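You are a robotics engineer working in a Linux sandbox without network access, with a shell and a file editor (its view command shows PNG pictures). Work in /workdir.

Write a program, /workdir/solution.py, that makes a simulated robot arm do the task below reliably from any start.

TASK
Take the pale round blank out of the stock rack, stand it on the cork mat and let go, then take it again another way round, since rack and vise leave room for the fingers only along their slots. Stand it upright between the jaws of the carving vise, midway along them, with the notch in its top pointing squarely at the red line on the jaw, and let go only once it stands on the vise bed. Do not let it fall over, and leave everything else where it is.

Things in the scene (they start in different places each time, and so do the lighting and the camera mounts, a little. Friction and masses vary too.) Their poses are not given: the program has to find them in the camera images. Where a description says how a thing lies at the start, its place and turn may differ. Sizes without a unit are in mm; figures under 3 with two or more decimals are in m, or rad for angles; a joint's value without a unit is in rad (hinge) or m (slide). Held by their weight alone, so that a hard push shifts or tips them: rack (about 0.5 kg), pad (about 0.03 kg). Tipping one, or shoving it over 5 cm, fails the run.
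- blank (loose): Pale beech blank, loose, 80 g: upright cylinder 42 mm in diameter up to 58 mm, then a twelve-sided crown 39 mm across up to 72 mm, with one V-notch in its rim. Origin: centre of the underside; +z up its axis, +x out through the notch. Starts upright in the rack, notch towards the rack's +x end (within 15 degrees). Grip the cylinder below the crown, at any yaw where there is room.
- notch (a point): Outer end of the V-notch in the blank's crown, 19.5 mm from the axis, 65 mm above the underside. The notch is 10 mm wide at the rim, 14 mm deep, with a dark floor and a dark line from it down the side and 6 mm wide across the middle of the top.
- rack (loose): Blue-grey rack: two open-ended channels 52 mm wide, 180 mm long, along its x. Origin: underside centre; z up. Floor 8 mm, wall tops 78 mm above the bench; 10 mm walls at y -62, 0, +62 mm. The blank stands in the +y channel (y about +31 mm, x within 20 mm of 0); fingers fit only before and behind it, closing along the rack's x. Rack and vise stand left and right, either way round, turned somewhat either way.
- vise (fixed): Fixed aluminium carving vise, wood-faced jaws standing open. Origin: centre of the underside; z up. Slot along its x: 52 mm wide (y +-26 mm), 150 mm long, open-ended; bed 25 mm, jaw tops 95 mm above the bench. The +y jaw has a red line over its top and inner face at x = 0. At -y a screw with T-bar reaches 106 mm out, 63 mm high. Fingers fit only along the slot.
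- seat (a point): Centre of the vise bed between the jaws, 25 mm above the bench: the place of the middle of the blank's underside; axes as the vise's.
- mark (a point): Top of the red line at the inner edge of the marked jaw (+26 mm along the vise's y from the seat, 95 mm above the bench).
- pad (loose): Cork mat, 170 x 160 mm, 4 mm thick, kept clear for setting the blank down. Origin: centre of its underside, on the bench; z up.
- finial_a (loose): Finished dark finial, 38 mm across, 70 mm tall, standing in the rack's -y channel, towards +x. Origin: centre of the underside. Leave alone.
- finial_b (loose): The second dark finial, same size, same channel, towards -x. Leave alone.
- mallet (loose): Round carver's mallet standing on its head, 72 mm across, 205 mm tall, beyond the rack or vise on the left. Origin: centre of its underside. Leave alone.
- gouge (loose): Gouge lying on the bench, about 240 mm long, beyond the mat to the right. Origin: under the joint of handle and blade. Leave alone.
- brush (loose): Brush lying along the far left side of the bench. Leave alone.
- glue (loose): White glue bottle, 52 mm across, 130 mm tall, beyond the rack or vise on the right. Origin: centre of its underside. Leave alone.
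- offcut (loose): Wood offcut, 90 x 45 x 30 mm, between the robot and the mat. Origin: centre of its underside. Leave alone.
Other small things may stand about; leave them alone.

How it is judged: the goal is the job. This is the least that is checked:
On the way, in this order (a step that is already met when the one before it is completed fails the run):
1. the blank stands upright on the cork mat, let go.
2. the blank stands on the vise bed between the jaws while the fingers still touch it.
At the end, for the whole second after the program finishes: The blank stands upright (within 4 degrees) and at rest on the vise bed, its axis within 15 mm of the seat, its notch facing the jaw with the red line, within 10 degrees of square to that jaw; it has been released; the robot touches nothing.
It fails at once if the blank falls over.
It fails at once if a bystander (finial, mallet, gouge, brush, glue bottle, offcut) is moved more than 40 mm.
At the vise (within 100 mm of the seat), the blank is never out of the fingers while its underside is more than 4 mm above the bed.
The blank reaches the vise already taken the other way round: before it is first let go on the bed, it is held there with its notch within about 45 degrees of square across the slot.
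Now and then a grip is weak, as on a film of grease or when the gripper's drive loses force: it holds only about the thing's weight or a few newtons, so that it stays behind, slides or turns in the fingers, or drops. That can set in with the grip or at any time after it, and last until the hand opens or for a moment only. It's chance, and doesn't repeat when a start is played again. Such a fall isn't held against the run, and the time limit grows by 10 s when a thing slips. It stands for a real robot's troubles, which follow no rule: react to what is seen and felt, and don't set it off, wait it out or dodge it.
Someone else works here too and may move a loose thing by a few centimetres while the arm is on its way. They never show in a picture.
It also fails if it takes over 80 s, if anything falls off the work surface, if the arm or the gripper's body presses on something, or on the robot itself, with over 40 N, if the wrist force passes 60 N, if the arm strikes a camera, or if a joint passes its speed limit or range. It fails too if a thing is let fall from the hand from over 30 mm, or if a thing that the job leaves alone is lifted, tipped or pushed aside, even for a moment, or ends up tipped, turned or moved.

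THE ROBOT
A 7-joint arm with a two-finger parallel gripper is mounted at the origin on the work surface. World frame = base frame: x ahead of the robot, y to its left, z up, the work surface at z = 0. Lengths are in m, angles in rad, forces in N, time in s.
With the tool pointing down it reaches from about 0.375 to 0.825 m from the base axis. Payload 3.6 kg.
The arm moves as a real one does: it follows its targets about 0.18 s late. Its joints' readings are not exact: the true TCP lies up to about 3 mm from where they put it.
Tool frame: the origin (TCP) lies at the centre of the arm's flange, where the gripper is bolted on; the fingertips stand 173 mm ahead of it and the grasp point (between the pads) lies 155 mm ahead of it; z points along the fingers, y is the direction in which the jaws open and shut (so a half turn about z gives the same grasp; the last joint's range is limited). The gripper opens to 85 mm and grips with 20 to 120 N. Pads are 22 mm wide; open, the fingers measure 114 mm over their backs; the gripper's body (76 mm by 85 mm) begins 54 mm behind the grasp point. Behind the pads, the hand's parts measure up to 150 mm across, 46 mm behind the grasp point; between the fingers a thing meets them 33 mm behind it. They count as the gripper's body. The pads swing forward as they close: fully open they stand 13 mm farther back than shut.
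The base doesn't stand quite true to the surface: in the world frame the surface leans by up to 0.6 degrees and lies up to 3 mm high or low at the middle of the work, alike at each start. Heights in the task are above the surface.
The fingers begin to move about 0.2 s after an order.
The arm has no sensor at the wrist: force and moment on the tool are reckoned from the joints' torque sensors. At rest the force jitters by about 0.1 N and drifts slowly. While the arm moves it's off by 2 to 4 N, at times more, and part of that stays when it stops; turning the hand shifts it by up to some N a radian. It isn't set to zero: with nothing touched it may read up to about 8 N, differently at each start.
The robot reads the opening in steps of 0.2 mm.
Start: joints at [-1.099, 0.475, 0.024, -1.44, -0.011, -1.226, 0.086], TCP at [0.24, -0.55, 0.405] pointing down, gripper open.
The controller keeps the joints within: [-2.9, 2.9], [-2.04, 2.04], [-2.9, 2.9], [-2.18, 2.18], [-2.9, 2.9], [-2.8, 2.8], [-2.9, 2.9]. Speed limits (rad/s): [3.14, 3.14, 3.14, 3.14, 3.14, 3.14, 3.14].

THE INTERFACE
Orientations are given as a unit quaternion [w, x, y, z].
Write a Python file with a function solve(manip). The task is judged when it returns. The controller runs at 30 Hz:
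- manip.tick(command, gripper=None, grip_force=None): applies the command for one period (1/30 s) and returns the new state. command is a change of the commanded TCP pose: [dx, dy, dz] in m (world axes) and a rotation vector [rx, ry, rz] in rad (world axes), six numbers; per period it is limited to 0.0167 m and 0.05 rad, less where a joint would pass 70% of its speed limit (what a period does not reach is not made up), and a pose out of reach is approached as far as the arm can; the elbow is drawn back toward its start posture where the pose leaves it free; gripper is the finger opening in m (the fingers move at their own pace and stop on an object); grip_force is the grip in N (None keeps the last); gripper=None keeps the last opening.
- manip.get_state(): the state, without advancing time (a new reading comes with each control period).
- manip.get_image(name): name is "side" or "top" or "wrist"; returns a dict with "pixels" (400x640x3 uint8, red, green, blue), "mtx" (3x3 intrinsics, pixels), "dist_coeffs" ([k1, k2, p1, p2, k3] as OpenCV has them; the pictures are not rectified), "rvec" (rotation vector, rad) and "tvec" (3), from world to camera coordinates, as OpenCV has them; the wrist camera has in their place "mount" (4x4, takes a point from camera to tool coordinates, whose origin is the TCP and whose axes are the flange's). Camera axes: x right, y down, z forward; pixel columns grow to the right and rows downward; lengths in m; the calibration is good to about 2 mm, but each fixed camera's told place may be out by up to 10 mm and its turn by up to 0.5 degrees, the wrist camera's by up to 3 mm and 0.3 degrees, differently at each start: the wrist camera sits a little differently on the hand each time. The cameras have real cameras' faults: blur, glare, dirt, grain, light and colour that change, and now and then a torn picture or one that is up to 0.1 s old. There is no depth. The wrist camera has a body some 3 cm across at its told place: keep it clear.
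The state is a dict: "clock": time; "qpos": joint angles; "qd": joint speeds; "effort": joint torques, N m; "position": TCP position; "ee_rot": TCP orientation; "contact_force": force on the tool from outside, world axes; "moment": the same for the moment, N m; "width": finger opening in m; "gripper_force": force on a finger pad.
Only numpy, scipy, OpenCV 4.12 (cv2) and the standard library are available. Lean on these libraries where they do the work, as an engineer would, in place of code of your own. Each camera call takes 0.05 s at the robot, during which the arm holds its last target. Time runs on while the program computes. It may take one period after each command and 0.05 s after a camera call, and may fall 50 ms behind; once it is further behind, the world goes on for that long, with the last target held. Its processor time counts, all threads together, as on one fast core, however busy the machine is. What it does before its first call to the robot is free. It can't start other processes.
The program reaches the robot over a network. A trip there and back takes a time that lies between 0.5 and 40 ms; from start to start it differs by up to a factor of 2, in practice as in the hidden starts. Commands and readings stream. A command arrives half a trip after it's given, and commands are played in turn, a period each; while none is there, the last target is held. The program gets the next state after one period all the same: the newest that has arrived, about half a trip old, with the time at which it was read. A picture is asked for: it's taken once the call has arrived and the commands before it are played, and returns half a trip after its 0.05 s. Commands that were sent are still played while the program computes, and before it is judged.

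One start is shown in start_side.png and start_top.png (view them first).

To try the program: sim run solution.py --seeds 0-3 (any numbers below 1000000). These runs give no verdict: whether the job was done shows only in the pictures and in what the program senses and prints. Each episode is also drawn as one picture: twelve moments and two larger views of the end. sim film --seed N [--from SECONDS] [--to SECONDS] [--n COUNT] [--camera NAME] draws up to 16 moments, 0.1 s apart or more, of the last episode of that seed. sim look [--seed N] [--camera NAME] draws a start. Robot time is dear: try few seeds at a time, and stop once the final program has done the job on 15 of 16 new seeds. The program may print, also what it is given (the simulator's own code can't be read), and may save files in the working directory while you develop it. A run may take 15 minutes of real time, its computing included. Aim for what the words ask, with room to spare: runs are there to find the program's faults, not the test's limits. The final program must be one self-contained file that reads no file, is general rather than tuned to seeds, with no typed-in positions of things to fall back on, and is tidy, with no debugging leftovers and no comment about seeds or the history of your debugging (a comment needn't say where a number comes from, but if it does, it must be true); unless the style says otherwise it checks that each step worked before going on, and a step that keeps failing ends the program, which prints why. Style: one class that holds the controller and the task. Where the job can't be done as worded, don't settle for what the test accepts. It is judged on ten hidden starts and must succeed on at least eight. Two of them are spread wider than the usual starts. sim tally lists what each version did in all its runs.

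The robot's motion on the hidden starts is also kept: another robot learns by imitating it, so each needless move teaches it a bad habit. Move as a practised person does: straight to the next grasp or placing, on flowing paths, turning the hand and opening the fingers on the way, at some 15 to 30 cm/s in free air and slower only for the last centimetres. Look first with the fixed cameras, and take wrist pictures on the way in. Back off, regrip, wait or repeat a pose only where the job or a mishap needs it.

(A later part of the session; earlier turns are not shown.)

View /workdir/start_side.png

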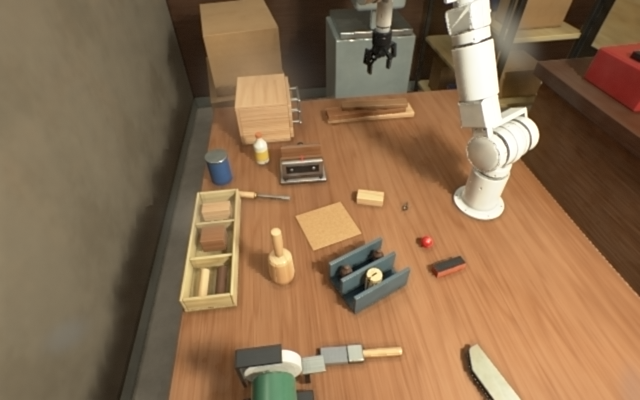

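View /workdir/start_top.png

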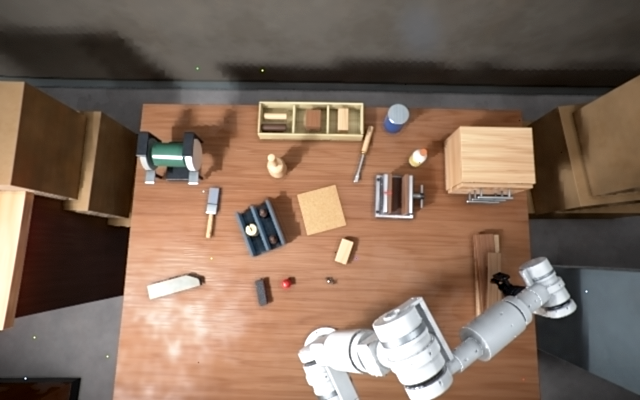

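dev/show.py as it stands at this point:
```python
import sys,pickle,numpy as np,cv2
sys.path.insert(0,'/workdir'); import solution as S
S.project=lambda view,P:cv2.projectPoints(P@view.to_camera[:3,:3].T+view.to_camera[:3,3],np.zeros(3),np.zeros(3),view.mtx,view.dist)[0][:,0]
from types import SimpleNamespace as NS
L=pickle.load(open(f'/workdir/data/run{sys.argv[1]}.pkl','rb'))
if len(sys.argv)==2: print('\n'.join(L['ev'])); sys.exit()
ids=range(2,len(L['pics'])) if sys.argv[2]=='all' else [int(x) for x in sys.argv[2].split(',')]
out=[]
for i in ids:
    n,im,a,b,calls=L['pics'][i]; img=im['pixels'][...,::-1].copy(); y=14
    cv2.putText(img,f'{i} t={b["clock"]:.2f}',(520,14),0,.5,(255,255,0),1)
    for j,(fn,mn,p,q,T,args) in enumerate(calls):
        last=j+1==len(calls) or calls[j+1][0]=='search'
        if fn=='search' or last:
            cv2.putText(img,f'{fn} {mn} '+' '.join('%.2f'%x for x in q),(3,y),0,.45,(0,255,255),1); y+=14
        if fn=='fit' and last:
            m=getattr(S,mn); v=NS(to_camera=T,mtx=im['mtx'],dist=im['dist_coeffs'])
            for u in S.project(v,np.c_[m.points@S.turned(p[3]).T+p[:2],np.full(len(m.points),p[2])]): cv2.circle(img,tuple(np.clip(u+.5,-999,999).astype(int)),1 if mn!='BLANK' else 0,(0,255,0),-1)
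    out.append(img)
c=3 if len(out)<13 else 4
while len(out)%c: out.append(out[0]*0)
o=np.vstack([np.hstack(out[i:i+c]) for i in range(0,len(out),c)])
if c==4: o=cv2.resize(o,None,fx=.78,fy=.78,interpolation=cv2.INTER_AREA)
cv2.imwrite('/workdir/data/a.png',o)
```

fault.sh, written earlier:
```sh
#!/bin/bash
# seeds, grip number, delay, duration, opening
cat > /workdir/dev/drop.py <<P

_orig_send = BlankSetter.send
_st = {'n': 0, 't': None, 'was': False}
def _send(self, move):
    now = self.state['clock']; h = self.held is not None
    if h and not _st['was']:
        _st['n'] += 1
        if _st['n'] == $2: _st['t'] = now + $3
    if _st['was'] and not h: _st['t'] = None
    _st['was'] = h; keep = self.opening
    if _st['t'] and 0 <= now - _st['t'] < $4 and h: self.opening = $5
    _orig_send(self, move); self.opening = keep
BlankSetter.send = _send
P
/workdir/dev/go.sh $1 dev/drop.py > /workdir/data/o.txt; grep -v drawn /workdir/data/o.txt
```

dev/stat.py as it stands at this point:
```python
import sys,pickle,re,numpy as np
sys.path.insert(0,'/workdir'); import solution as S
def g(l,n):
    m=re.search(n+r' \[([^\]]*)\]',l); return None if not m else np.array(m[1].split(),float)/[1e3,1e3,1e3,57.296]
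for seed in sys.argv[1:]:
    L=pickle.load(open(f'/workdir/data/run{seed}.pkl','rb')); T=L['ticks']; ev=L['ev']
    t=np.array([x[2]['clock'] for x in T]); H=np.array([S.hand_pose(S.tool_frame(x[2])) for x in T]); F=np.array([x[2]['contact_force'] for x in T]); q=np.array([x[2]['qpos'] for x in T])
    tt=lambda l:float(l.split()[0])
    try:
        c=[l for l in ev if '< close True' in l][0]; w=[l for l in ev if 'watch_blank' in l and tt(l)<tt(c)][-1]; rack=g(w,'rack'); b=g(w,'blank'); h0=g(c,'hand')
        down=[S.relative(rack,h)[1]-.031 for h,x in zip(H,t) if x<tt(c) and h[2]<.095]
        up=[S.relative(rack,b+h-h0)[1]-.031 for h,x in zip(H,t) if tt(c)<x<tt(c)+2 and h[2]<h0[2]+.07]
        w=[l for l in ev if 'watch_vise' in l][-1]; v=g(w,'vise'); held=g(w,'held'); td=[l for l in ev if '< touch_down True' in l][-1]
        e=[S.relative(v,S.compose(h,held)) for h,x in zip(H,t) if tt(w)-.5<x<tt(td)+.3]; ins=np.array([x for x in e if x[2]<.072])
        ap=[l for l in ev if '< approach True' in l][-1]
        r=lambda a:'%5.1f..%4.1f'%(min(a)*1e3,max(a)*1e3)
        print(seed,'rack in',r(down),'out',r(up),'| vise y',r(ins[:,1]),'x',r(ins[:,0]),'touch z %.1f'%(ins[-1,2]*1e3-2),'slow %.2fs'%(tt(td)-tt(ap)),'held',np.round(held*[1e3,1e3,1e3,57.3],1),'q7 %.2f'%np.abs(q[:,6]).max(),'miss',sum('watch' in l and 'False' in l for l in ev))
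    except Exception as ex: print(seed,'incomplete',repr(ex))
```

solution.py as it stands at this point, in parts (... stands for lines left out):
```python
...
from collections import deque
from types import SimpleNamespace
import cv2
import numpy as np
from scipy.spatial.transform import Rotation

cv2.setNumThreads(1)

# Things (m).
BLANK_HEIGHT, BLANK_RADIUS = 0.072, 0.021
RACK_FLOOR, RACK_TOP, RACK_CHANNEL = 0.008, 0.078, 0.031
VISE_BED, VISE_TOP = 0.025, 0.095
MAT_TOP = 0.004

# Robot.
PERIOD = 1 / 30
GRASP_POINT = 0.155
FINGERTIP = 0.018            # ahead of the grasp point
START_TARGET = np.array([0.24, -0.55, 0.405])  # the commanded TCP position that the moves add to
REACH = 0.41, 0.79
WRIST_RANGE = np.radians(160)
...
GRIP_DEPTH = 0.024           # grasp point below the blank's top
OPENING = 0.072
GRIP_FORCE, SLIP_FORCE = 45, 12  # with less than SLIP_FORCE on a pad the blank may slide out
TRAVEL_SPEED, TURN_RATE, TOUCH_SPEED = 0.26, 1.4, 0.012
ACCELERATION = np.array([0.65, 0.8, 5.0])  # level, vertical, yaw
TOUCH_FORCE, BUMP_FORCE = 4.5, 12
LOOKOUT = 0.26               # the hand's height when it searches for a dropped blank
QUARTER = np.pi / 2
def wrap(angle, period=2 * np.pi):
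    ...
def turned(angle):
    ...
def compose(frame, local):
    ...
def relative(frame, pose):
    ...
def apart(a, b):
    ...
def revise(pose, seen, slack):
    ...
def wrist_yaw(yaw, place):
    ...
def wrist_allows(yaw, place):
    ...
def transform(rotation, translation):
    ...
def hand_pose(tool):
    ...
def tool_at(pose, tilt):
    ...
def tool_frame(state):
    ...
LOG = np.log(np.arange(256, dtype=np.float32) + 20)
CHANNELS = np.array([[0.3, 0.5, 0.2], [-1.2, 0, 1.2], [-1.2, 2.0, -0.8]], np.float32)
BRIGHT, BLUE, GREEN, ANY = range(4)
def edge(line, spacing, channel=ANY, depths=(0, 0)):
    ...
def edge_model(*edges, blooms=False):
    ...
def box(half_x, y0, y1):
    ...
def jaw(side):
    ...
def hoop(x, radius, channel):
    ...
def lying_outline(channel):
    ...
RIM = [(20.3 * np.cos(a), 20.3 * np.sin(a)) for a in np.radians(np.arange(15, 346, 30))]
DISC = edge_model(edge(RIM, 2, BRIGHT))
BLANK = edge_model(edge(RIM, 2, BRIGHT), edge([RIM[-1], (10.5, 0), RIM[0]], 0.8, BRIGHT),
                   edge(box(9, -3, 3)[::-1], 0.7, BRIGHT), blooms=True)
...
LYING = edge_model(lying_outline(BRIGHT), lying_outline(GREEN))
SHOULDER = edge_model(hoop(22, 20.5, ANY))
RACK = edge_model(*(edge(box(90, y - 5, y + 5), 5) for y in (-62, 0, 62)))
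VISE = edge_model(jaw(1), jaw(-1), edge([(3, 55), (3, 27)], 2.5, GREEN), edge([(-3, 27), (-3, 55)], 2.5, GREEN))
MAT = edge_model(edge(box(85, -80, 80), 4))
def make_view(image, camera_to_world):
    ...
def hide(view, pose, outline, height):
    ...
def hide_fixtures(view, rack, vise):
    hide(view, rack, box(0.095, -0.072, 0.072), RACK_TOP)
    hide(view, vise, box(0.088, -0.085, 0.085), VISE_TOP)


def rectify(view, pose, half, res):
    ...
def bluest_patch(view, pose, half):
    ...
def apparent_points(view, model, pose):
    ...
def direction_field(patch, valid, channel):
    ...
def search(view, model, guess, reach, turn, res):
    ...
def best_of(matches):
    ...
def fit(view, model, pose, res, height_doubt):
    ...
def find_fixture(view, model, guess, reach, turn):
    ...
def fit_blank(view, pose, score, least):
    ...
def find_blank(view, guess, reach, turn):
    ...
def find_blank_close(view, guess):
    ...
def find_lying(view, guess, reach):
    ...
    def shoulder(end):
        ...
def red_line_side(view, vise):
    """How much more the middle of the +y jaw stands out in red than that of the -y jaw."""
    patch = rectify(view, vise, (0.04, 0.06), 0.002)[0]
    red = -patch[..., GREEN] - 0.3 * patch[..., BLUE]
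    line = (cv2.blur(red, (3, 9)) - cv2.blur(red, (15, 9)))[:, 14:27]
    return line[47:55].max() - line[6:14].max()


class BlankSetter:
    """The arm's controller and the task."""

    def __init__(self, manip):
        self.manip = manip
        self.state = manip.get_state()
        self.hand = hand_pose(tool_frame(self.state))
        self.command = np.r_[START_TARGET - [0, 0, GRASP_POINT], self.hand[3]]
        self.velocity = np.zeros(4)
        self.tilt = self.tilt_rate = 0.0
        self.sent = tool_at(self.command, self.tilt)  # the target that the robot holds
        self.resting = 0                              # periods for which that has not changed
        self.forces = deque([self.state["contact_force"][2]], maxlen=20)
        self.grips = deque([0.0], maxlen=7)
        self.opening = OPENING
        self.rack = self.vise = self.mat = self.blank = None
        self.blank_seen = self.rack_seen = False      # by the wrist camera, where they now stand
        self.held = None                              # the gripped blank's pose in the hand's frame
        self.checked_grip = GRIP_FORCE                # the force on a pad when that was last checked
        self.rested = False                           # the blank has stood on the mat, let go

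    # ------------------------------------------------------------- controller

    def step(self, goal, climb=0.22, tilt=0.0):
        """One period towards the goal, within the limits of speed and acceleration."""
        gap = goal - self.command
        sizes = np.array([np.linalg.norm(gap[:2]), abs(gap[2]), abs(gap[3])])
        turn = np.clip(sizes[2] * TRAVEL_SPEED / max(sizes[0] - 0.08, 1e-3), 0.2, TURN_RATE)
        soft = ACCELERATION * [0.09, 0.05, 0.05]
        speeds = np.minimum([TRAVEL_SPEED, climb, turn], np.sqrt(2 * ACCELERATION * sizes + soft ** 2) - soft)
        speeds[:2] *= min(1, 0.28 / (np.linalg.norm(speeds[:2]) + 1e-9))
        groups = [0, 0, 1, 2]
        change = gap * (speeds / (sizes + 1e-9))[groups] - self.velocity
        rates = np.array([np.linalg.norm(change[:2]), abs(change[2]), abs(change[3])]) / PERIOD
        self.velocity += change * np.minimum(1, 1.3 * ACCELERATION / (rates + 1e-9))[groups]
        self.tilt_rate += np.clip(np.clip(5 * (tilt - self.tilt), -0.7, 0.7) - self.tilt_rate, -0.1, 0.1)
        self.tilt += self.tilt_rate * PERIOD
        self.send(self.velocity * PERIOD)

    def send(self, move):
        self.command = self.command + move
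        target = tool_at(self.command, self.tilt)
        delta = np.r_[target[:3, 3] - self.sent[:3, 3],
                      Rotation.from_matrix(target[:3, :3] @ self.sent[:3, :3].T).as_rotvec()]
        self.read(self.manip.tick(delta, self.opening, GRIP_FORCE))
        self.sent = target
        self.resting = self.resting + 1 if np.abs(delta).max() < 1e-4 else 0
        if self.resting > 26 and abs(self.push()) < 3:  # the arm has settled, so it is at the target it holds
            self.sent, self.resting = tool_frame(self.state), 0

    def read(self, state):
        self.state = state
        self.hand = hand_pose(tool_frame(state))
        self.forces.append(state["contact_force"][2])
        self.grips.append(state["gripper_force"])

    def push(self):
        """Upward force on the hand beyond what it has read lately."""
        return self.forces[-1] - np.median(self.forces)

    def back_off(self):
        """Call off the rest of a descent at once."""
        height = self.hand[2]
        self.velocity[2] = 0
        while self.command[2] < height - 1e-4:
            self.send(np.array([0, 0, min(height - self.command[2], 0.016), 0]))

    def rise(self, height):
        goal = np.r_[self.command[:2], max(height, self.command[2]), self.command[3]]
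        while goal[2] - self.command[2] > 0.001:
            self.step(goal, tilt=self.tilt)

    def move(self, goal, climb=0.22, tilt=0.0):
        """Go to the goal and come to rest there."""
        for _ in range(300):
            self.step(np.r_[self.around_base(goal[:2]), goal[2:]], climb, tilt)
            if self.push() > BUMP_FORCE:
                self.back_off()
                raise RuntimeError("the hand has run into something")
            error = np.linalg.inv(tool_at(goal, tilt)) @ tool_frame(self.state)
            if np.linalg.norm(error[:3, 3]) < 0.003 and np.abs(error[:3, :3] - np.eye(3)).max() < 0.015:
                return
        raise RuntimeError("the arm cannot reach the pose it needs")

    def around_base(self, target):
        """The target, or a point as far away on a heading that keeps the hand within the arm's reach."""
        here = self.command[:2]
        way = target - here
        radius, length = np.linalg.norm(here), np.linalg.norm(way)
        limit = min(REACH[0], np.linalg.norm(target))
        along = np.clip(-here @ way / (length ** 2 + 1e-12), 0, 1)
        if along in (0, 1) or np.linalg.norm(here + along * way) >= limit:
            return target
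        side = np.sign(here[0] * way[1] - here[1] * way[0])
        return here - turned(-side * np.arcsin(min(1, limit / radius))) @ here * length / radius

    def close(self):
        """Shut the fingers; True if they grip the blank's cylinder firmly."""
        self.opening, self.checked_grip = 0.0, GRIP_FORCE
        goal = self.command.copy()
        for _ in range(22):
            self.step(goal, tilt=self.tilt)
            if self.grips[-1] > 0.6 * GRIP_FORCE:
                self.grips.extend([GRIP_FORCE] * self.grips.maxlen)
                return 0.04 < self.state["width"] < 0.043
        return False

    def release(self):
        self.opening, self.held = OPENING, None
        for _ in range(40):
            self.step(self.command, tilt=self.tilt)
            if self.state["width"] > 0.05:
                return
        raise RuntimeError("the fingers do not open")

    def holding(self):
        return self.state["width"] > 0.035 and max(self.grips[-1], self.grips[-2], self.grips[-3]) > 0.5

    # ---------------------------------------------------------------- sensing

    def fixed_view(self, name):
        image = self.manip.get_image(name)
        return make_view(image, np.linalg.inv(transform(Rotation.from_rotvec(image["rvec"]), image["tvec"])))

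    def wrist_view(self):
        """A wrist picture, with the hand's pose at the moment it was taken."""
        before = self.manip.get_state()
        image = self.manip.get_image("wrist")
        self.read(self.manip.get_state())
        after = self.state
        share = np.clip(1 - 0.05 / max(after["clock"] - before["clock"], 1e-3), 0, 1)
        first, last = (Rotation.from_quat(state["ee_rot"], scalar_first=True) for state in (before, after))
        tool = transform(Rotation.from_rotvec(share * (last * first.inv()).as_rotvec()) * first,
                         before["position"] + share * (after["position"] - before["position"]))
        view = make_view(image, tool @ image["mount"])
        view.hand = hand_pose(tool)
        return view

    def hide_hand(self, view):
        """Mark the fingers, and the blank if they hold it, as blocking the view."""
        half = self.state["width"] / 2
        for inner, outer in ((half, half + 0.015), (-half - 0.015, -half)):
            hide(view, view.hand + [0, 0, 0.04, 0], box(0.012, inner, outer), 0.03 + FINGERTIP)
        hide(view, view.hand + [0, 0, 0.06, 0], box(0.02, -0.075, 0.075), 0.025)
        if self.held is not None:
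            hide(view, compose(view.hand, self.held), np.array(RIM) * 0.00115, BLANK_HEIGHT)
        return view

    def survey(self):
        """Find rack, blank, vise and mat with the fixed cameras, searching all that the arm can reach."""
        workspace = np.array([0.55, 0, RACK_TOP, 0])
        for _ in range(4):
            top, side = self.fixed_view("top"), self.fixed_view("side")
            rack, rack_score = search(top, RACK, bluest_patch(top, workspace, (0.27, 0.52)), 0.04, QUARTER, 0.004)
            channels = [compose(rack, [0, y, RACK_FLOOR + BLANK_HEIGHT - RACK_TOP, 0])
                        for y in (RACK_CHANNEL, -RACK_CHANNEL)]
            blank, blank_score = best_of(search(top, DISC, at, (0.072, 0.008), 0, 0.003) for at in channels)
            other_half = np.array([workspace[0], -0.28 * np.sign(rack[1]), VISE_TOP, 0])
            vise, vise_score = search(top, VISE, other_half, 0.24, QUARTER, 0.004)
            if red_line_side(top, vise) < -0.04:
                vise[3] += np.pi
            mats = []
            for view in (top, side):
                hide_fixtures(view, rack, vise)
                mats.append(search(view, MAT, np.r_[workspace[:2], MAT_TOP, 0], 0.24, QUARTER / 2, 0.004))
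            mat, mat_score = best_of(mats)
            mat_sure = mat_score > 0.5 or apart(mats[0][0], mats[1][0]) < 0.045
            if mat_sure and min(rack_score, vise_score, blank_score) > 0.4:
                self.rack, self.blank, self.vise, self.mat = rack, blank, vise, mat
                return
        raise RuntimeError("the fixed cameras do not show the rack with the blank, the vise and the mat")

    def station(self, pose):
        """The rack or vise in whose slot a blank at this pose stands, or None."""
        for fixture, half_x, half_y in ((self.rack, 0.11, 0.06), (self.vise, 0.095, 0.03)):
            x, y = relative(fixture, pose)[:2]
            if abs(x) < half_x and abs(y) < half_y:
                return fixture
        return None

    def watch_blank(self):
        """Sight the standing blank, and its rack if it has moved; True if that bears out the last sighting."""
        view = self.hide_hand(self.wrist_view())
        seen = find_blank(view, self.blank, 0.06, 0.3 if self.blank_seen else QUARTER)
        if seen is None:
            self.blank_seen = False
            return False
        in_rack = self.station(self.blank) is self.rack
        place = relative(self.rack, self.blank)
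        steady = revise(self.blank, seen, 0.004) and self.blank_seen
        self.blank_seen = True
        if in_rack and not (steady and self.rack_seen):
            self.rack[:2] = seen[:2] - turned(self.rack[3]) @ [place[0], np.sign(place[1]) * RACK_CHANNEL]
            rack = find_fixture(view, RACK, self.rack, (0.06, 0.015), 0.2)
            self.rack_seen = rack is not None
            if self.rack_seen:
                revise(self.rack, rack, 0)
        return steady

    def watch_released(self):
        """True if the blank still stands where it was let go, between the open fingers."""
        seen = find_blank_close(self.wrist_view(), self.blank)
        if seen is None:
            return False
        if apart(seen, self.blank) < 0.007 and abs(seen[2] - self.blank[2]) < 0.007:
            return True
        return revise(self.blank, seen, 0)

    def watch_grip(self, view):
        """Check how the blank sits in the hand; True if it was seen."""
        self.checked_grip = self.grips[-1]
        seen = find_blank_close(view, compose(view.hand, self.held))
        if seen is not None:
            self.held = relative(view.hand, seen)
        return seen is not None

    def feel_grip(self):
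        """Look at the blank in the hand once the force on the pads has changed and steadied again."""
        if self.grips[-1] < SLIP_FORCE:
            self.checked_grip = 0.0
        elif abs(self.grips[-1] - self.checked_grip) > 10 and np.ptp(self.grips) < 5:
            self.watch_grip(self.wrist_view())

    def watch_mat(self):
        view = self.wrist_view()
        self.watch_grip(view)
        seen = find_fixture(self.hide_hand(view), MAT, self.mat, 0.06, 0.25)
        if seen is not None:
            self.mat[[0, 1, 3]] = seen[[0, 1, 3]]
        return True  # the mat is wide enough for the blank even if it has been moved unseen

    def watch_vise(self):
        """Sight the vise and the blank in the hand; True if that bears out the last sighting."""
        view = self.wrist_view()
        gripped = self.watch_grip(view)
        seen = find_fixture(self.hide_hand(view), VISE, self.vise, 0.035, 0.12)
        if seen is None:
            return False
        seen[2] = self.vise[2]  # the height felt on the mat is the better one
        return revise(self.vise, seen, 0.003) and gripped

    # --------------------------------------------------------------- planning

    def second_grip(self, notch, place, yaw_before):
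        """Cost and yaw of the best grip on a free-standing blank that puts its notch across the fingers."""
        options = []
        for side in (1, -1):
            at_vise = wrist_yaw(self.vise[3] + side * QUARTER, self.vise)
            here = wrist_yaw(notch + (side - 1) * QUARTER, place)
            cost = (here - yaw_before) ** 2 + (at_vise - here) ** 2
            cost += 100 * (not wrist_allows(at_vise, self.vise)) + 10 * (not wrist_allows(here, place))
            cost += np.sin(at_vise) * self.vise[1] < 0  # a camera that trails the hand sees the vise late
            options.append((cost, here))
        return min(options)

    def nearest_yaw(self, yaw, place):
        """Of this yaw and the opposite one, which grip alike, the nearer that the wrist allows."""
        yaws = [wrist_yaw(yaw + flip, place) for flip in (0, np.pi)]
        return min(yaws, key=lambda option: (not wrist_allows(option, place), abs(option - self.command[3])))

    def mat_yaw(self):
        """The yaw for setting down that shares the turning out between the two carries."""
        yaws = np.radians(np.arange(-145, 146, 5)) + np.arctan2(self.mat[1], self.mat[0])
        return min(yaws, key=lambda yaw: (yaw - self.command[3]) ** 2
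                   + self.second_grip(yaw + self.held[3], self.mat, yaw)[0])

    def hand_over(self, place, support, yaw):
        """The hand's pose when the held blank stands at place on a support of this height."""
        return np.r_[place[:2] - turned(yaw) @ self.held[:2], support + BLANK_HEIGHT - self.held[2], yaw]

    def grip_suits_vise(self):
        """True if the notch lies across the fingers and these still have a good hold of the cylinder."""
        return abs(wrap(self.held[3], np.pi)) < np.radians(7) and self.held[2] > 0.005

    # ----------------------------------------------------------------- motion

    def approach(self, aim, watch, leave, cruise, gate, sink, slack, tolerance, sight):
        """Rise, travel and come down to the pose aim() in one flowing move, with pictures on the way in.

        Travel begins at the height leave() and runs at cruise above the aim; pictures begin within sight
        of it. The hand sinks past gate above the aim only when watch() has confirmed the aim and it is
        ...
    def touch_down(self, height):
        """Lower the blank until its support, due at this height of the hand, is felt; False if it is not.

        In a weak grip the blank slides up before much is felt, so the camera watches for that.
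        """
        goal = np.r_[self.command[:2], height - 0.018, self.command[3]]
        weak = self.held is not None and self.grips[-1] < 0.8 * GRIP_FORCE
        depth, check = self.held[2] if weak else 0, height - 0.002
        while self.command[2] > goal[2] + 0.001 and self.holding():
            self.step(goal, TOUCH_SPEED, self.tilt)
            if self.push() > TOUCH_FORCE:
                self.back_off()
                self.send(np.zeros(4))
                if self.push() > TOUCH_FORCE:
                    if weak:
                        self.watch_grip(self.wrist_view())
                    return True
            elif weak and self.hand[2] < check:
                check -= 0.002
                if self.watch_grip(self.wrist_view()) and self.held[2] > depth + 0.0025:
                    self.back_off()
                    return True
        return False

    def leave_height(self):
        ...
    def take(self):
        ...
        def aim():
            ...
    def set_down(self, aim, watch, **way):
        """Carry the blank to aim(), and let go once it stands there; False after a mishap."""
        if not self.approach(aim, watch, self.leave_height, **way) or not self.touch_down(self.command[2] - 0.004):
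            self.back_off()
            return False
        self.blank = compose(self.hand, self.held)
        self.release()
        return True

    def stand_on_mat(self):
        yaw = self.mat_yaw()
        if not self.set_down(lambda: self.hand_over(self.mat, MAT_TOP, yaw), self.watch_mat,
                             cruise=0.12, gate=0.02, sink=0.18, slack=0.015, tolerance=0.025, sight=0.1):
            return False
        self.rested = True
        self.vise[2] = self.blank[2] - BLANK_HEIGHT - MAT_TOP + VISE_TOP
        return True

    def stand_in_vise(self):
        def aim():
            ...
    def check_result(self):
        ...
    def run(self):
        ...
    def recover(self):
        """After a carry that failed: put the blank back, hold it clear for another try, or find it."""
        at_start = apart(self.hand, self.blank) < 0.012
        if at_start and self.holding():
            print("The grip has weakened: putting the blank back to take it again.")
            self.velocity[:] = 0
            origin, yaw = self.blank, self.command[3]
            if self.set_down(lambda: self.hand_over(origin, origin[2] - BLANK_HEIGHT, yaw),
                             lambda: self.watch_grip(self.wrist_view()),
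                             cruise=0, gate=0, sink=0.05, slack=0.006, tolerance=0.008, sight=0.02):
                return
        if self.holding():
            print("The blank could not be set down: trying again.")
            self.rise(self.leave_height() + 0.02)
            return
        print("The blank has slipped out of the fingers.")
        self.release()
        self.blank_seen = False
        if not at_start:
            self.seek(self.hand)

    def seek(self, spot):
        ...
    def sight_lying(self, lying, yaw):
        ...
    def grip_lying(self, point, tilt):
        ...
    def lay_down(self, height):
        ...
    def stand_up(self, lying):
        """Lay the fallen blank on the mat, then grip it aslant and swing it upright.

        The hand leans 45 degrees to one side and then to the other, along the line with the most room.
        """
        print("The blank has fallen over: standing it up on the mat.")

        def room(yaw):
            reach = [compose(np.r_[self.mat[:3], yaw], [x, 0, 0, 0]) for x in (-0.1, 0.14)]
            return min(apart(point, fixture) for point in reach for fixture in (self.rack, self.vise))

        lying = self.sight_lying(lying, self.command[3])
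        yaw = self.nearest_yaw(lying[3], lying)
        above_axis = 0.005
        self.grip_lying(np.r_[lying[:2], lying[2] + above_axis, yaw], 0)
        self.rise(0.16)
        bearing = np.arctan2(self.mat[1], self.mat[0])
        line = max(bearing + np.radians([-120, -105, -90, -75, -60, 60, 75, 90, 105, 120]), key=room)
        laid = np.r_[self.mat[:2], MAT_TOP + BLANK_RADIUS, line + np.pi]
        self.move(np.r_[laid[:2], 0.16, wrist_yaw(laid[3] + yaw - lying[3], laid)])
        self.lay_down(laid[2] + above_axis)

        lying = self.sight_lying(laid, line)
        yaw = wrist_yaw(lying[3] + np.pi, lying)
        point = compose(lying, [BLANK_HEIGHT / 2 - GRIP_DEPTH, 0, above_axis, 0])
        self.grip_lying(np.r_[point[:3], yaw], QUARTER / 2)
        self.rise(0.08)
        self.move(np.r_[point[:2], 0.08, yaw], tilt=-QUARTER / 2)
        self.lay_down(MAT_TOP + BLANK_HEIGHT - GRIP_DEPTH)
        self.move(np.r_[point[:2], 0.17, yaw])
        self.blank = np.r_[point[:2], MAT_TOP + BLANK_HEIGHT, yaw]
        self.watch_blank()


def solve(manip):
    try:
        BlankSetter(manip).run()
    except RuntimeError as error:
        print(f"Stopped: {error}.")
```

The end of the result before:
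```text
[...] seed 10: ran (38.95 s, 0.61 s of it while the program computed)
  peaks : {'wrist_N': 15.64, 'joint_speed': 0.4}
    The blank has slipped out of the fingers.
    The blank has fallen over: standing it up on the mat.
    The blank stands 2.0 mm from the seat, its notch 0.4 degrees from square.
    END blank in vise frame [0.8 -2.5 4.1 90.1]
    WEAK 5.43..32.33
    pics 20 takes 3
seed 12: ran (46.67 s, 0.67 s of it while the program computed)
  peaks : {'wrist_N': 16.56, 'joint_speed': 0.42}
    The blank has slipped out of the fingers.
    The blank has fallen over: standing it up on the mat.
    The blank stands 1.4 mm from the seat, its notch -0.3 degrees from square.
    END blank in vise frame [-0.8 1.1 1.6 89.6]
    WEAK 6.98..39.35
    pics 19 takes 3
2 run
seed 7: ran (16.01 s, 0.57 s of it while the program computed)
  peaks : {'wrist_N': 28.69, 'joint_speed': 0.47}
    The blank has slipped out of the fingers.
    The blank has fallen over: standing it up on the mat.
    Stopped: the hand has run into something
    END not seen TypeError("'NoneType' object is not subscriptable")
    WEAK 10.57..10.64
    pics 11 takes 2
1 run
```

```bash
cd /workdir; python3 dev/show.py 12 | cut -c1-130 | sed -n 10,70p; python3 dev/show.py 7 | tail -14 | cut -c1-150; python3 dev/show.py 7 7,8,9,10,11; sim film --seed 12 --from 10 --to 36 --n 16 --camera side; sim film --seed 7 --from 9.8 --to 16 --n 12 --camera wrist
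```

```text
  5.52 > stand_on_mat
  7.17 < watch_mat True pic6 65ms hand [624.1 161.6 179.7 -50.9] blank [443.6 217.5 81.7 -17.5] held [-1.1 0.4 22.3 78.1] mat [686
  7.17 < approach False hand [624.1 161.6 179.7 -50.9] w 45.9
  7.20 < stand_on_mat False hand [640.6 149.5 177.1 -50.2] w 43.6
  7.20 > recover
  7.73 < release None hand [669.8 139.8 179.5 -49.4] w 54.6
  7.73 > seek
  7.73 < rise None hand [669.8 139.8 179.5 -49.4] w 54.6
  8.60 < move None hand [643.2 171.0 257.5 -49.2] w 71.9
  8.81 > stand_up
  9.94 < move None hand [700.1 173.3 151.3 -49.4] w 71.9
 10.02 < sight_lying [699.4 174.6 26.3 3.7] hand [699.6 174.7 150.9 -49.3] w 71.9
 11.25 < move None hand [699.4 171.7 81.0 2.8] w 71.9
 12.65 < move None hand [699.0 174.7 33.8 3.3] w 71.9
 13.12 < close True hand [697.6 173.3 30.4 3.3] w 40.6
 13.12 < grip_lying None hand [697.6 173.3 30.4 3.3] w 40.6
 13.95 < rise None hand [699.8 173.1 140.5 3.2] w 40.6
 15.82 < move None hand [686.6 137.8 162.5 -94.0] w 40.6
 17.15 < move None hand [686.1 135.8 40.3 -94.2] w 40.6
 18.05 < touch_down True hand [686.1 135.7 30.3 -94.2] w 40.6
 18.35 < release None hand [685.8 136.2 28.5 -94.1] w 50.2
 19.12 < rise None hand [686.1 134.3 123.4 -94.3] w 71.9
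 19.12 < lay_down None hand [686.1 134.3 123.4 -94.3] w 71.9
 22.02 < move None hand [685.8 133.2 149.1 85.6] w 71.9
 22.10 < sight_lying [684.2 136.2 25.0 265.8] hand [685.9 134.2 149.3 85.8] w 71.9
 23.87 < move None hand [682.3 125.7 80.2 85.6] w 71.9
 25.27 < move None hand [682.9 124.1 32.4 85.3] w 71.9
 25.73 < close True hand [683.3 124.0 29.7 85.3] w 40.8
 25.73 < grip_lying None hand [683.3 124.0 29.7 85.3] w 40.8
 26.23 < rise None hand [683.1 123.4 65.4 85.2] w 40.8
 29.07 < move None hand [682.7 125.2 79.9 85.3] w 40.8
 29.57 < move None hand [684.1 123.7 62.9 85.1] w 40.8
 30.40 < touch_down True hand [683.2 123.1 53.9 85.4] w 40.8
 30.70 < release None hand [683.3 123.5 52.6 85.5] w 50.2
 31.33 < rise None hand [682.5 124.8 120.9 85.4] w 71.9
 31.33 < lay_down None hand [682.5 124.8 120.9 85.4] w 71.9
 33.03 < move None hand [683.3 123.8 170.1 85.5] w 71.9
 33.12 < watch_blank False pic10 32ms hand [683.1 124.1 169.9 85.5] blank [683.0 121.6 76.0 -69.3] held None rack [426.4 190.6 79.
 33.12 < stand_up None hand [683.1 124.1 169.9 85.5] w 71.9
 33.12 < seek None hand [683.1 124.1 169.9 85.5] w 71.9
 33.12 < recover None hand [683.1 124.1 169.9 85.5] w 71.9
 33.12 > take
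 35.12 < watch_blank True pic11 20ms hand [681.5 120.8 97.8 -52.3] blank [685.6 120.9 80.0 -72.3] held None rack [426.4 190.6 79.5
 35.86 < approach True hand [685.2 124.1 73.4 -72.4] w 71.9
 36.33 < close True hand [684.7 119.9 54.0 -72.8] w 40.8
 36.33 < take None hand [684.7 119.9 54.0 -72.8] w 40.8
 36.33 > stand_on_mat
 37.64 < watch_mat True pic12 30ms hand [684.7 122.8 77.3 -14.6] blank [685.6 120.9 80.0 -72.3] held [-0.3 0.2 25.9 3.4] mat [685.
 37.94 < approach True hand [685.8 125.7 76.0 -2.6] w 40.8
 38.88 < touch_down True hand [685.0 134.0 53.3 0.8] w 40.8
 39.17 < release None hand [684.7 134.3 52.6 0.7] w 50.4
 39.17 < stand_on_mat True hand [684.7 134.3 52.6 0.7] w 50.4
 39.17 > take
 39.25 < watch_released True pic13 10ms hand [684.5 134.4 52.4 0.8] blank [684.7 134.2 79.2 4.1] held None
 39.25 < approach True hand [684.5 134.4 52.4 0.8] w 61.4
 39.72 < close True hand [684.7 134.5 53.2 0.8] w 40.8
 39.72 < take None hand [684.7 134.5 53.2 0.8] w 40.8
 39.72 > stand_in_vise
 41.53 < watch_vise False pic14 26ms hand [610.9 -134.2 200.4 62.1] blank [684.7 134.2 79.2 4.1] held [-0.5 0.4 26.2 3.1] vise [58
 41.85 < watch_vise False pic15 25ms hand [596.6 -187.2 197.3 66.9] blank [684.7 134.2 79.2 4.1] held [-0.4 0.5 26.2 3.1] vise [58
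 42.16 < watch_vise False pic16 29ms hand [584.2 -222.3 180.7 66.7] blank [684.7 134.2 79.2 4.1] held [-0.3 0.5 26.2 3.1] vise [58
  9.51 < take None hand [685.2 70.7 56.3 -149.9] w 40.8
  9.51 > stand_in_vise
 10.64 < approach False hand [627.0 154.8 196.1 -125.0] w 45.9
 10.64 < stand_in_vise False hand [627.0 154.8 196.1 -125.0] w 45.9
 10.64 > recover
 11.01 < release None hand [577.7 221.4 202.6 -113.9] w 53.4
 11.01 > seek
 11.01 < rise None hand [577.7 221.4 202.6 -113.9] w 53.4
 11.81 < move None hand [592.9 255.9 259.5 -113.9] w 71.9
 12.01 > stand_up
 13.01 < move None hand [632.6 255.1 151.7 -114.0] w 71.9
 13.07 < sight_lying [631.6 255.7 22.5 74.7] hand [632.3 255.5 150.9 -113.9] w 71.9
 13.97 < move None hand [631.4 255.2 80.1 -105.7] w 71.9
 14.57 end
picture: /workdir/pics/part_1_12.png
picture: /workdir/pics/part_2_7.png
```

View /workdir/pics/part_1_12.png

View /workdir/pics/part_2_7.png

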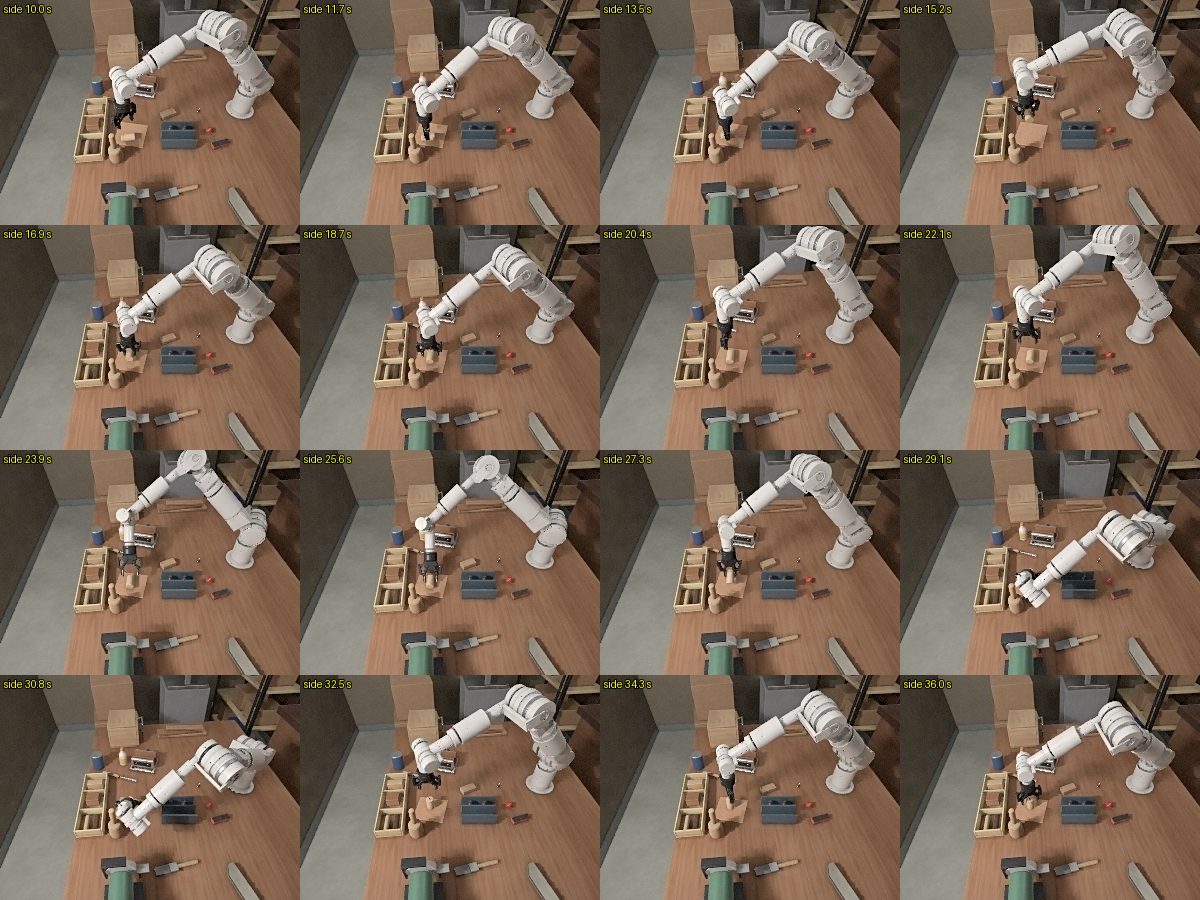

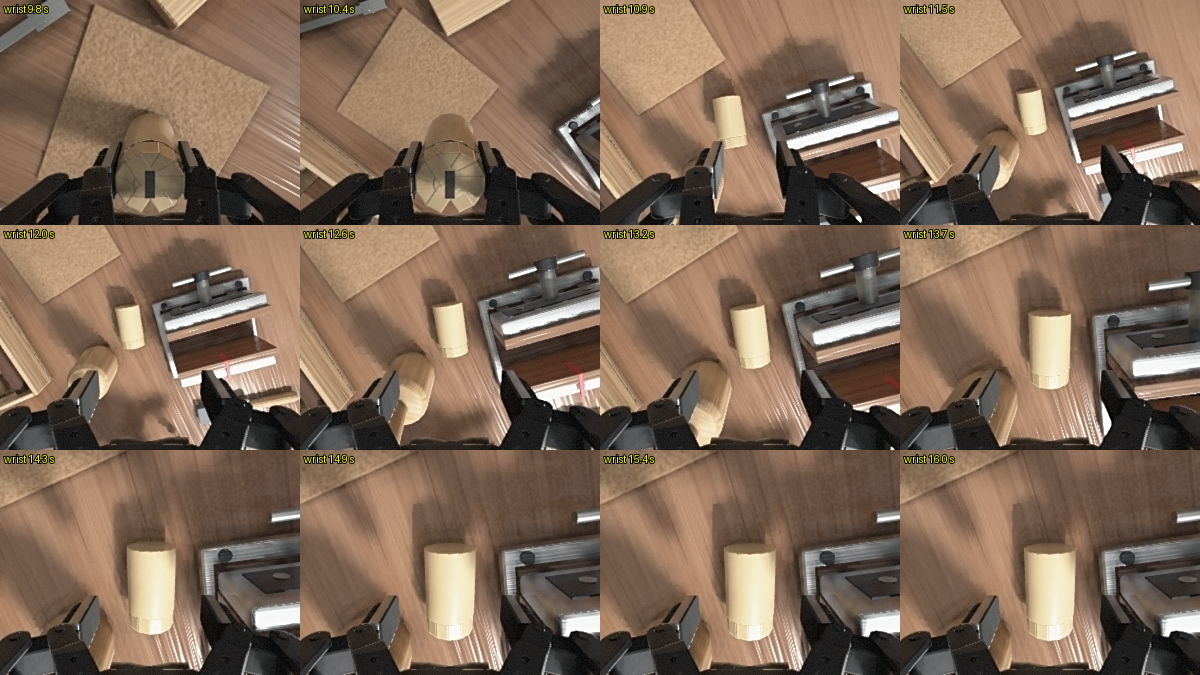

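```bash
cd /workdir; python3 - <<'E'
s=open('solution.py').read()
def rep(a,b):
    global s
    assert s.count(a)==1,(s.count(a),a); s=s.replace(a,b)
def between(a,b,new):
    global s
    i=s.index(a); j=s.index(b,i); s=s[:i]+new+s[j:]
rep("((self.rack, 0.11, 0.06), (self.vise","((self.rack, 0.11, 0.085), (self.vise")
rep('''        """Go to the goal and come to rest there."""
        for _ in range(300):
''','''        """Go to the goal and come to rest there, or stop short if the blank is lost."""
        for _ in range(300):
            if self.held is not None and not self.holding():
                return self.back_off()
''')
rep("            return self.back_off()\n","            self.back_off()\n                return\n")
rep("slack=0.015, tolerance=0.025","slack=0.01, tolerance=0.025")
rep('''        self.blank = compose(self.hand, self.held)
        self.release()
        return True
''','''        self.let_go()
        return True

    def let_go(self):
        self.blank = compose(self.hand, self.held)
        self.release()

    def note_rest(self):
        """The blank stands free on the mat, and its height there gives that of the bench."""
        self.rested = True
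        self.vise[2] = self.blank[2] - BLANK_HEIGHT - MAT_TOP + VISE_TOP
''')
rep('''        self.rested = True
        self.vise[2] = self.blank[2] - BLANK_HEIGHT - MAT_TOP + VISE_TOP
        return True''','''        self.note_rest()
        return True''')
between('''            self.velocity[:] = 0
            origin''','''        if self.holding():
            print("The blank could''','''            if self.put_back():
                return
''')
rep('''    def seek(''','''    def put_back(self):
        """Stop the lift, lower the blank again if it has come along, and let go."""
        self.velocity[:] = 0
        self.move(self.command.copy())
        if not (self.holding() and self.watch_grip(self.wrist_view())):
            return False
        height = self.blank[2] - self.held[2]
        if self.hand[2] > height + 0.003:
            self.move(np.r_[self.command[:2], height + 0.003, self.command[3]], 0.05)
            if not self.touch_down(height):
                return False
        self.let_go()
        return True

    def seek(''')
rep('''    # ----------------------------------------------------------------- motion
''','''    def room(self, pose, offsets):
        """The least distance from rack and vise of the points at these offsets in the pose's frame."""
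        return min(np.linalg.norm(np.maximum(np.abs(relative(fixture, compose(pose, [x, y, 0, 0]))[:2]) - half, 0))
                   for x, y in offsets for fixture, half in ((self.rack, RACK_HALF), (self.vise, VISE_HALF)))

    # ----------------------------------------------------------------- motion
''')
rep("MAT_TOP = 0.004\n","MAT_TOP = 0.004\nRACK_HALF, VISE_HALF = (0.095, 0.072), (0.088, 0.085)  # half length and width, with a margin\n")
rep('''    hide(view, rack, box(0.095, -0.072, 0.072), RACK_TOP)
    hide(view, vise, box(0.088, -0.085, 0.085), VISE_TOP)
''','''    for pose, (x, y) in ((rack, RACK_HALF), (vise, VISE_HALF)):
        hide(view, pose, box(x, -y, y), pose[2])
''')
between('''        def room(yaw):''','def solve','''        lying = self.sight_lying(lying, self.command[3])
        if self.room(lying, [(x, y) for x in (-0.02, 0.02) for y in (-0.07, 0, 0.07)]) == 0:
            raise RuntimeError("the fallen blank lies too close to the rack or the vise for the hand")
        yaw = wrist_yaw(lying[3] + np.pi * wrist_allows(lying[3] + np.pi, lying), lying)
        above_axis = 0.005
        self.grip_lying(np.r_[lying[:2], lying[2] + above_axis, yaw], 0)
        self.rise(0.16)

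        def merit(line):  # the tall mallet stands beyond the left end, so that end had better lean to the robot
            outward = np.cos(line) * np.sign(np.sin(line))
            return self.room(np.r_[self.mat[:3], line], [(-0.1, 0), (0.14, 0)]) - 0.1 * outward

        bearing = np.arctan2(self.mat[1], self.mat[0])
        line = max(bearing + np.radians([-120, -105, -90, -75, -60, 60, 75, 90, 105, 120]), key=merit)
        laid = np.r_[self.mat[:2], MAT_TOP + BLANK_RADIUS, line + np.pi]
        self.move(np.r_[laid[:2], 0.16, wrist_yaw(laid[3] + yaw - lying[3], laid)])
        self.lay_down(laid[2] + above_axis)

        lying = self.sight_lying(laid, line)
        x, y, z, _ = compose(lying, [BLANK_HEIGHT / 2 - GRIP_DEPTH, 0, above_axis, 0])
        yaw = wrist_yaw(lying[3] + np.pi, lying)
        self.grip_lying(np.array([x, y, z, yaw]), QUARTER / 2)
        self.rise(0.08)
        self.move(np.array([x, y, 0.08, yaw]), tilt=-QUARTER / 2)
        self.lay_down(MAT_TOP + BLANK_HEIGHT - GRIP_DEPTH)
        self.move(np.array([x, y, 0.17, yaw]))
        self.blank = np.array([x, y, MAT_TOP + BLANK_HEIGHT, yaw])
        self.watch_blank()
        if self.blank_seen:
            self.note_rest()


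''')
s=s.replace('''        print("The blank has fallen over: standing it up on the mat.")

''','''        print("The blank has fallen over: standing it up on the mat.")
''')
open('solution.py','w').write(s)
E
cat > dev/marg.py <<'E'
import sys,pickle,numpy as np,re
for seed in sys.argv[1:]:
    L=pickle.load(open(f'/workdir/data/run{seed}.pkl','rb')); R={}
    for n,im,a,b,calls in L['pics'][2:]:
        i=0
        while i<len(calls):
            j=i
            while j<len(calls) and calls[j][0]=='search': j+=1
            k=j
            while k<len(calls) and calls[k][0]=='fit': k+=1
            if k>j:
                ns=j-i; name=calls[j][1]+({1:'close',3:'far'}.get(ns,'slid') if calls[j][1]=='BLANK' else '')
                sc=max(c[3][0] for c in calls[i+(ns==3):j]); seen,ag=calls[k-1][3]
                R.setdefault(name,[]).append('%.2f'%(sc/max(seen,.01)+ag)+('*' if seen<(.6 if 'BL' in name else .35) else ''))
            i=k if k>i else i+1
    print(seed,' | '.join(k+' '+' '.join(v) for k,v in R.items()))
E
python3 dev/marg.py 0 2 5 6 8 9 11 16 17 18 19 20; dev/fault.sh 5 1 0.0 5 0.0417;  dev/fault.sh 6 2 0.0 5 0.04195; python3 dev/show.py 5 | sed -n 7,24p | cut -c1-140;  python3 dev/show.py 6 | sed -n 22,40p | cut -c1-140
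```

```text
0 BLANKfar 1.04 1.72 1.73 1.72 1.91 1.90 | RACK 1.82 | BLANKclose 1.88 1.90 1.91 1.61 1.54 1.50 1.54 1.60 1.58 | MAT 1.87 1.83 1.75 | VISE 1.11* 1.62* 1.77 1.68 1.81
2 BLANKfar 0.94 1.88 1.83 1.83 1.82 1.89 | RACK 1.93 | BLANKclose 1.57 1.40 1.23 1.36 1.52 1.73 1.62 1.65 | MAT 1.66 1.78 | BLANKslid 1.27 | VISE 1.82 1.81 1.83 1.77
5 BLANKfar 1.10 1.92 1.93 1.93 1.94 1.94 | RACK 1.90 | BLANKclose 1.57 1.58 1.59 1.61 1.57 1.59 1.67 1.64 1.62 | MAT 1.74 1.81 1.74 | VISE 1.61 1.66 1.87 1.86 1.76
6 BLANKfar 0.99 1.83 1.83 1.89 1.86 1.86 | RACK 1.79 | BLANKclose 1.76 1.77 1.79 1.51 1.42 1.52 1.42 1.47 1.65 | MAT 1.40 1.53 1.49 | VISE 1.61 1.71 1.91 1.80 1.82
8 BLANKfar 0.98 1.82 1.83 1.87 1.93 1.92 | RACK 1.80 | BLANKclose 1.67 1.65 1.65 1.46 1.62 1.68 1.68 1.77 1.82 | MAT 1.71 1.82 1.83 | VISE 1.71 1.67 1.77 1.80 1.79
9 BLANKfar 1.76 1.93 1.95 1.83 0.86 0.81 1.86 1.85 1.90 1.91 | RACK 1.66 1.55 | BLANKclose 1.79 1.58 1.59 1.60 1.70 1.67 1.59 1.60 1.60 | MAT 1.76 1.79 1.76 | VISE 7.33* 1.23 1.79 1.79 1.77
11 BLANKfar 1.51* 1.81 1.82 1.87 0.66* | RACK 1.82 | BLANKclose 1.75 1.77 | MAT 1.59* 1.71 | VISE 0.00*
16 BLANKfar 1.02 1.85 1.86 1.86 1.88 1.89 | RACK 1.58 | BLANKclose 1.49 1.46 1.46 1.87 1.87 1.58 1.60 1.64 1.58 | MAT 1.64 1.58 1.54 | VISE 9.42* 1.83* 1.85 1.87 1.89
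17 BLANKfar 1.32 1.82 1.87 1.86 1.87 1.91 | RACK 1.66 | BLANKclose 1.81 1.77 1.79 1.31 1.27 1.69 1.63 1.67 1.66 | MAT 1.62 1.68 1.69 | VISE 1.53 1.73 1.61 1.87 1.82
18 BLANKfar 1.11 1.87 1.94 1.95 1.95 1.97 | RACK 1.77 | BLANKclose 1.53 1.51 1.54 1.87 1.81 1.92 1.85 1.69 1.67 | MAT 1.63 1.52 1.46 | VISE 1.66 1.58 1.91 1.94 1.47
19 BLANKfar 1.51 1.87 1.87 1.91 1.99 2.01 | RACK 1.41 | BLANKclose 1.78 1.84 1.78 1.68 1.54 1.55 1.64 1.69 1.72 | MAT 1.44 1.57 1.37 | VISE 1.55 1.96 1.88 1.70 1.48
20 BLANKfar 1.04 1.82 1.86 1.89 1.89 1.89 | RACK 1.82 | BLANKclose 1.83 1.86 1.83 1.35 1.33 1.69 1.77 1.77 1.74 | MAT 1.69* 1.73 1.71 | VISE 1.67 1.58 1.70 1.88 1.90
seed 5: ran (20.92 s, 0.4 s of it while the program computed)
  peaks : {'wrist_N': 10.55, 'joint_speed': 0.5}
    The grip has weakened: putting the blank back to take it again.
    The blank stands 0.8 mm from the seat, its notch -0.6 degrees from square.
    END blank in vise frame [-0.5 -0.0 3.9 89.6]
    WEAK 14.46..18.41
    pics 20 takes 3
1 run
seed 6: ran (20.76 s, 0.45 s of it while the program computed)
  peaks : {'wrist_N': 13.73, 'joint_speed': 0.39}
    The grip has weakened: putting the blank back to take it again.
    The blank stands 0.1 mm from the seat, its notch 0.0 degrees from square.
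    END blank in vise frame [0.2 0.7 2.6 90.2]
    pics 17 takes 3
1 run
  5.28 < approach True hand [629.7 243.6 75.8 -100.4] w 71.9
  5.75 < close True hand [629.6 243.7 59.1 -100.4] w 40.8
  5.75 < take None hand [629.6 243.7 59.1 -100.4] w 40.8
  5.75 > stand_on_mat
  6.02 < approach False hand [627.8 243.1 58.9 -100.3] w 41.7
  6.02 < stand_on_mat False hand [627.8 243.1 58.9 -100.3] w 41.7
  6.02 > recover
  6.02 > put_back
  6.38 < move None hand [629.0 243.5 79.8 -100.4] w 41.7
  7.12 < move None hand [629.9 244.1 62.2 -100.4] w 41.7
  7.57 < touch_down True hand [629.5 243.9 58.7 -100.3] w 41.7
  7.87 < release None hand [629.2 244.2 58.1 -100.3] w 51.3
  7.87 < put_back True hand [629.2 244.2 58.1 -100.3] w 51.3
  7.87 < recover None hand [629.2 244.2 58.1 -100.3] w 51.3
  7.87 > take
  7.94 < watch_released True pic8 10ms hand [629.1 244.1 58.0 -100.3] blank [629.2 243.6 80.7 -13.1] held None
  7.94 < approach True hand [629.1 244.1 58.0 -100.3] w 62.3
  8.41 < close True hand [629.0 243.6 58.6 -100.3] w 40.8
 11.36 > stand_in_vise
 11.62 < approach False hand [629.6 -105.2 59.4 -125.5] w 41.8
 11.62 < stand_in_vise False hand [629.6 -105.2 59.4 -125.5] w 41.8
 11.62 > recover
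 11.62 > put_back
 11.93 < move None hand [627.7 -105.3 77.9 -125.5] w 42.0
 12.71 < move None hand [629.3 -105.0 58.9 -125.5] w 42.0
 13.46 < touch_down True hand [629.1 -105.1 49.7 -125.5] w 42.0
 13.76 < release None hand [628.5 -104.9 48.0 -125.5] w 50.2
 13.76 < put_back True hand [628.5 -104.9 48.0 -125.5] w 50.2
 13.76 < recover None hand [628.5 -104.9 48.0 -125.5] w 50.2
 13.76 > take
 13.84 < watch_released True pic11 41ms hand [628.3 -104.9 47.6 -125.5] blank [628.0 -105.1 78.2 53.6] held None
 13.84 < approach True hand [628.3 -104.9 47.6 -125.5] w 62.5
 14.31 < close True hand [628.7 -105.1 49.6 -125.5] w 40.9
 14.31 < take None hand [628.7 -105.1 49.6 -125.5] w 40.9
 14.31 > stand_in_vise
 15.72 < watch_vise False pic12 33ms hand [521.8 -241.9 196.6 -115.6] blank [628.0 -105.1 78.2 53.6] held [0.4 -0.9 29.8 179.0] vise [454.4 
 16.04 < watch_vise True pic13 31ms hand [485.5 -284.2 190.6 -114.7] blank [628.0 -105.1 78.2 53.6] held [0.2 -0.8 29.5 179.1] vise [455.8 -
```

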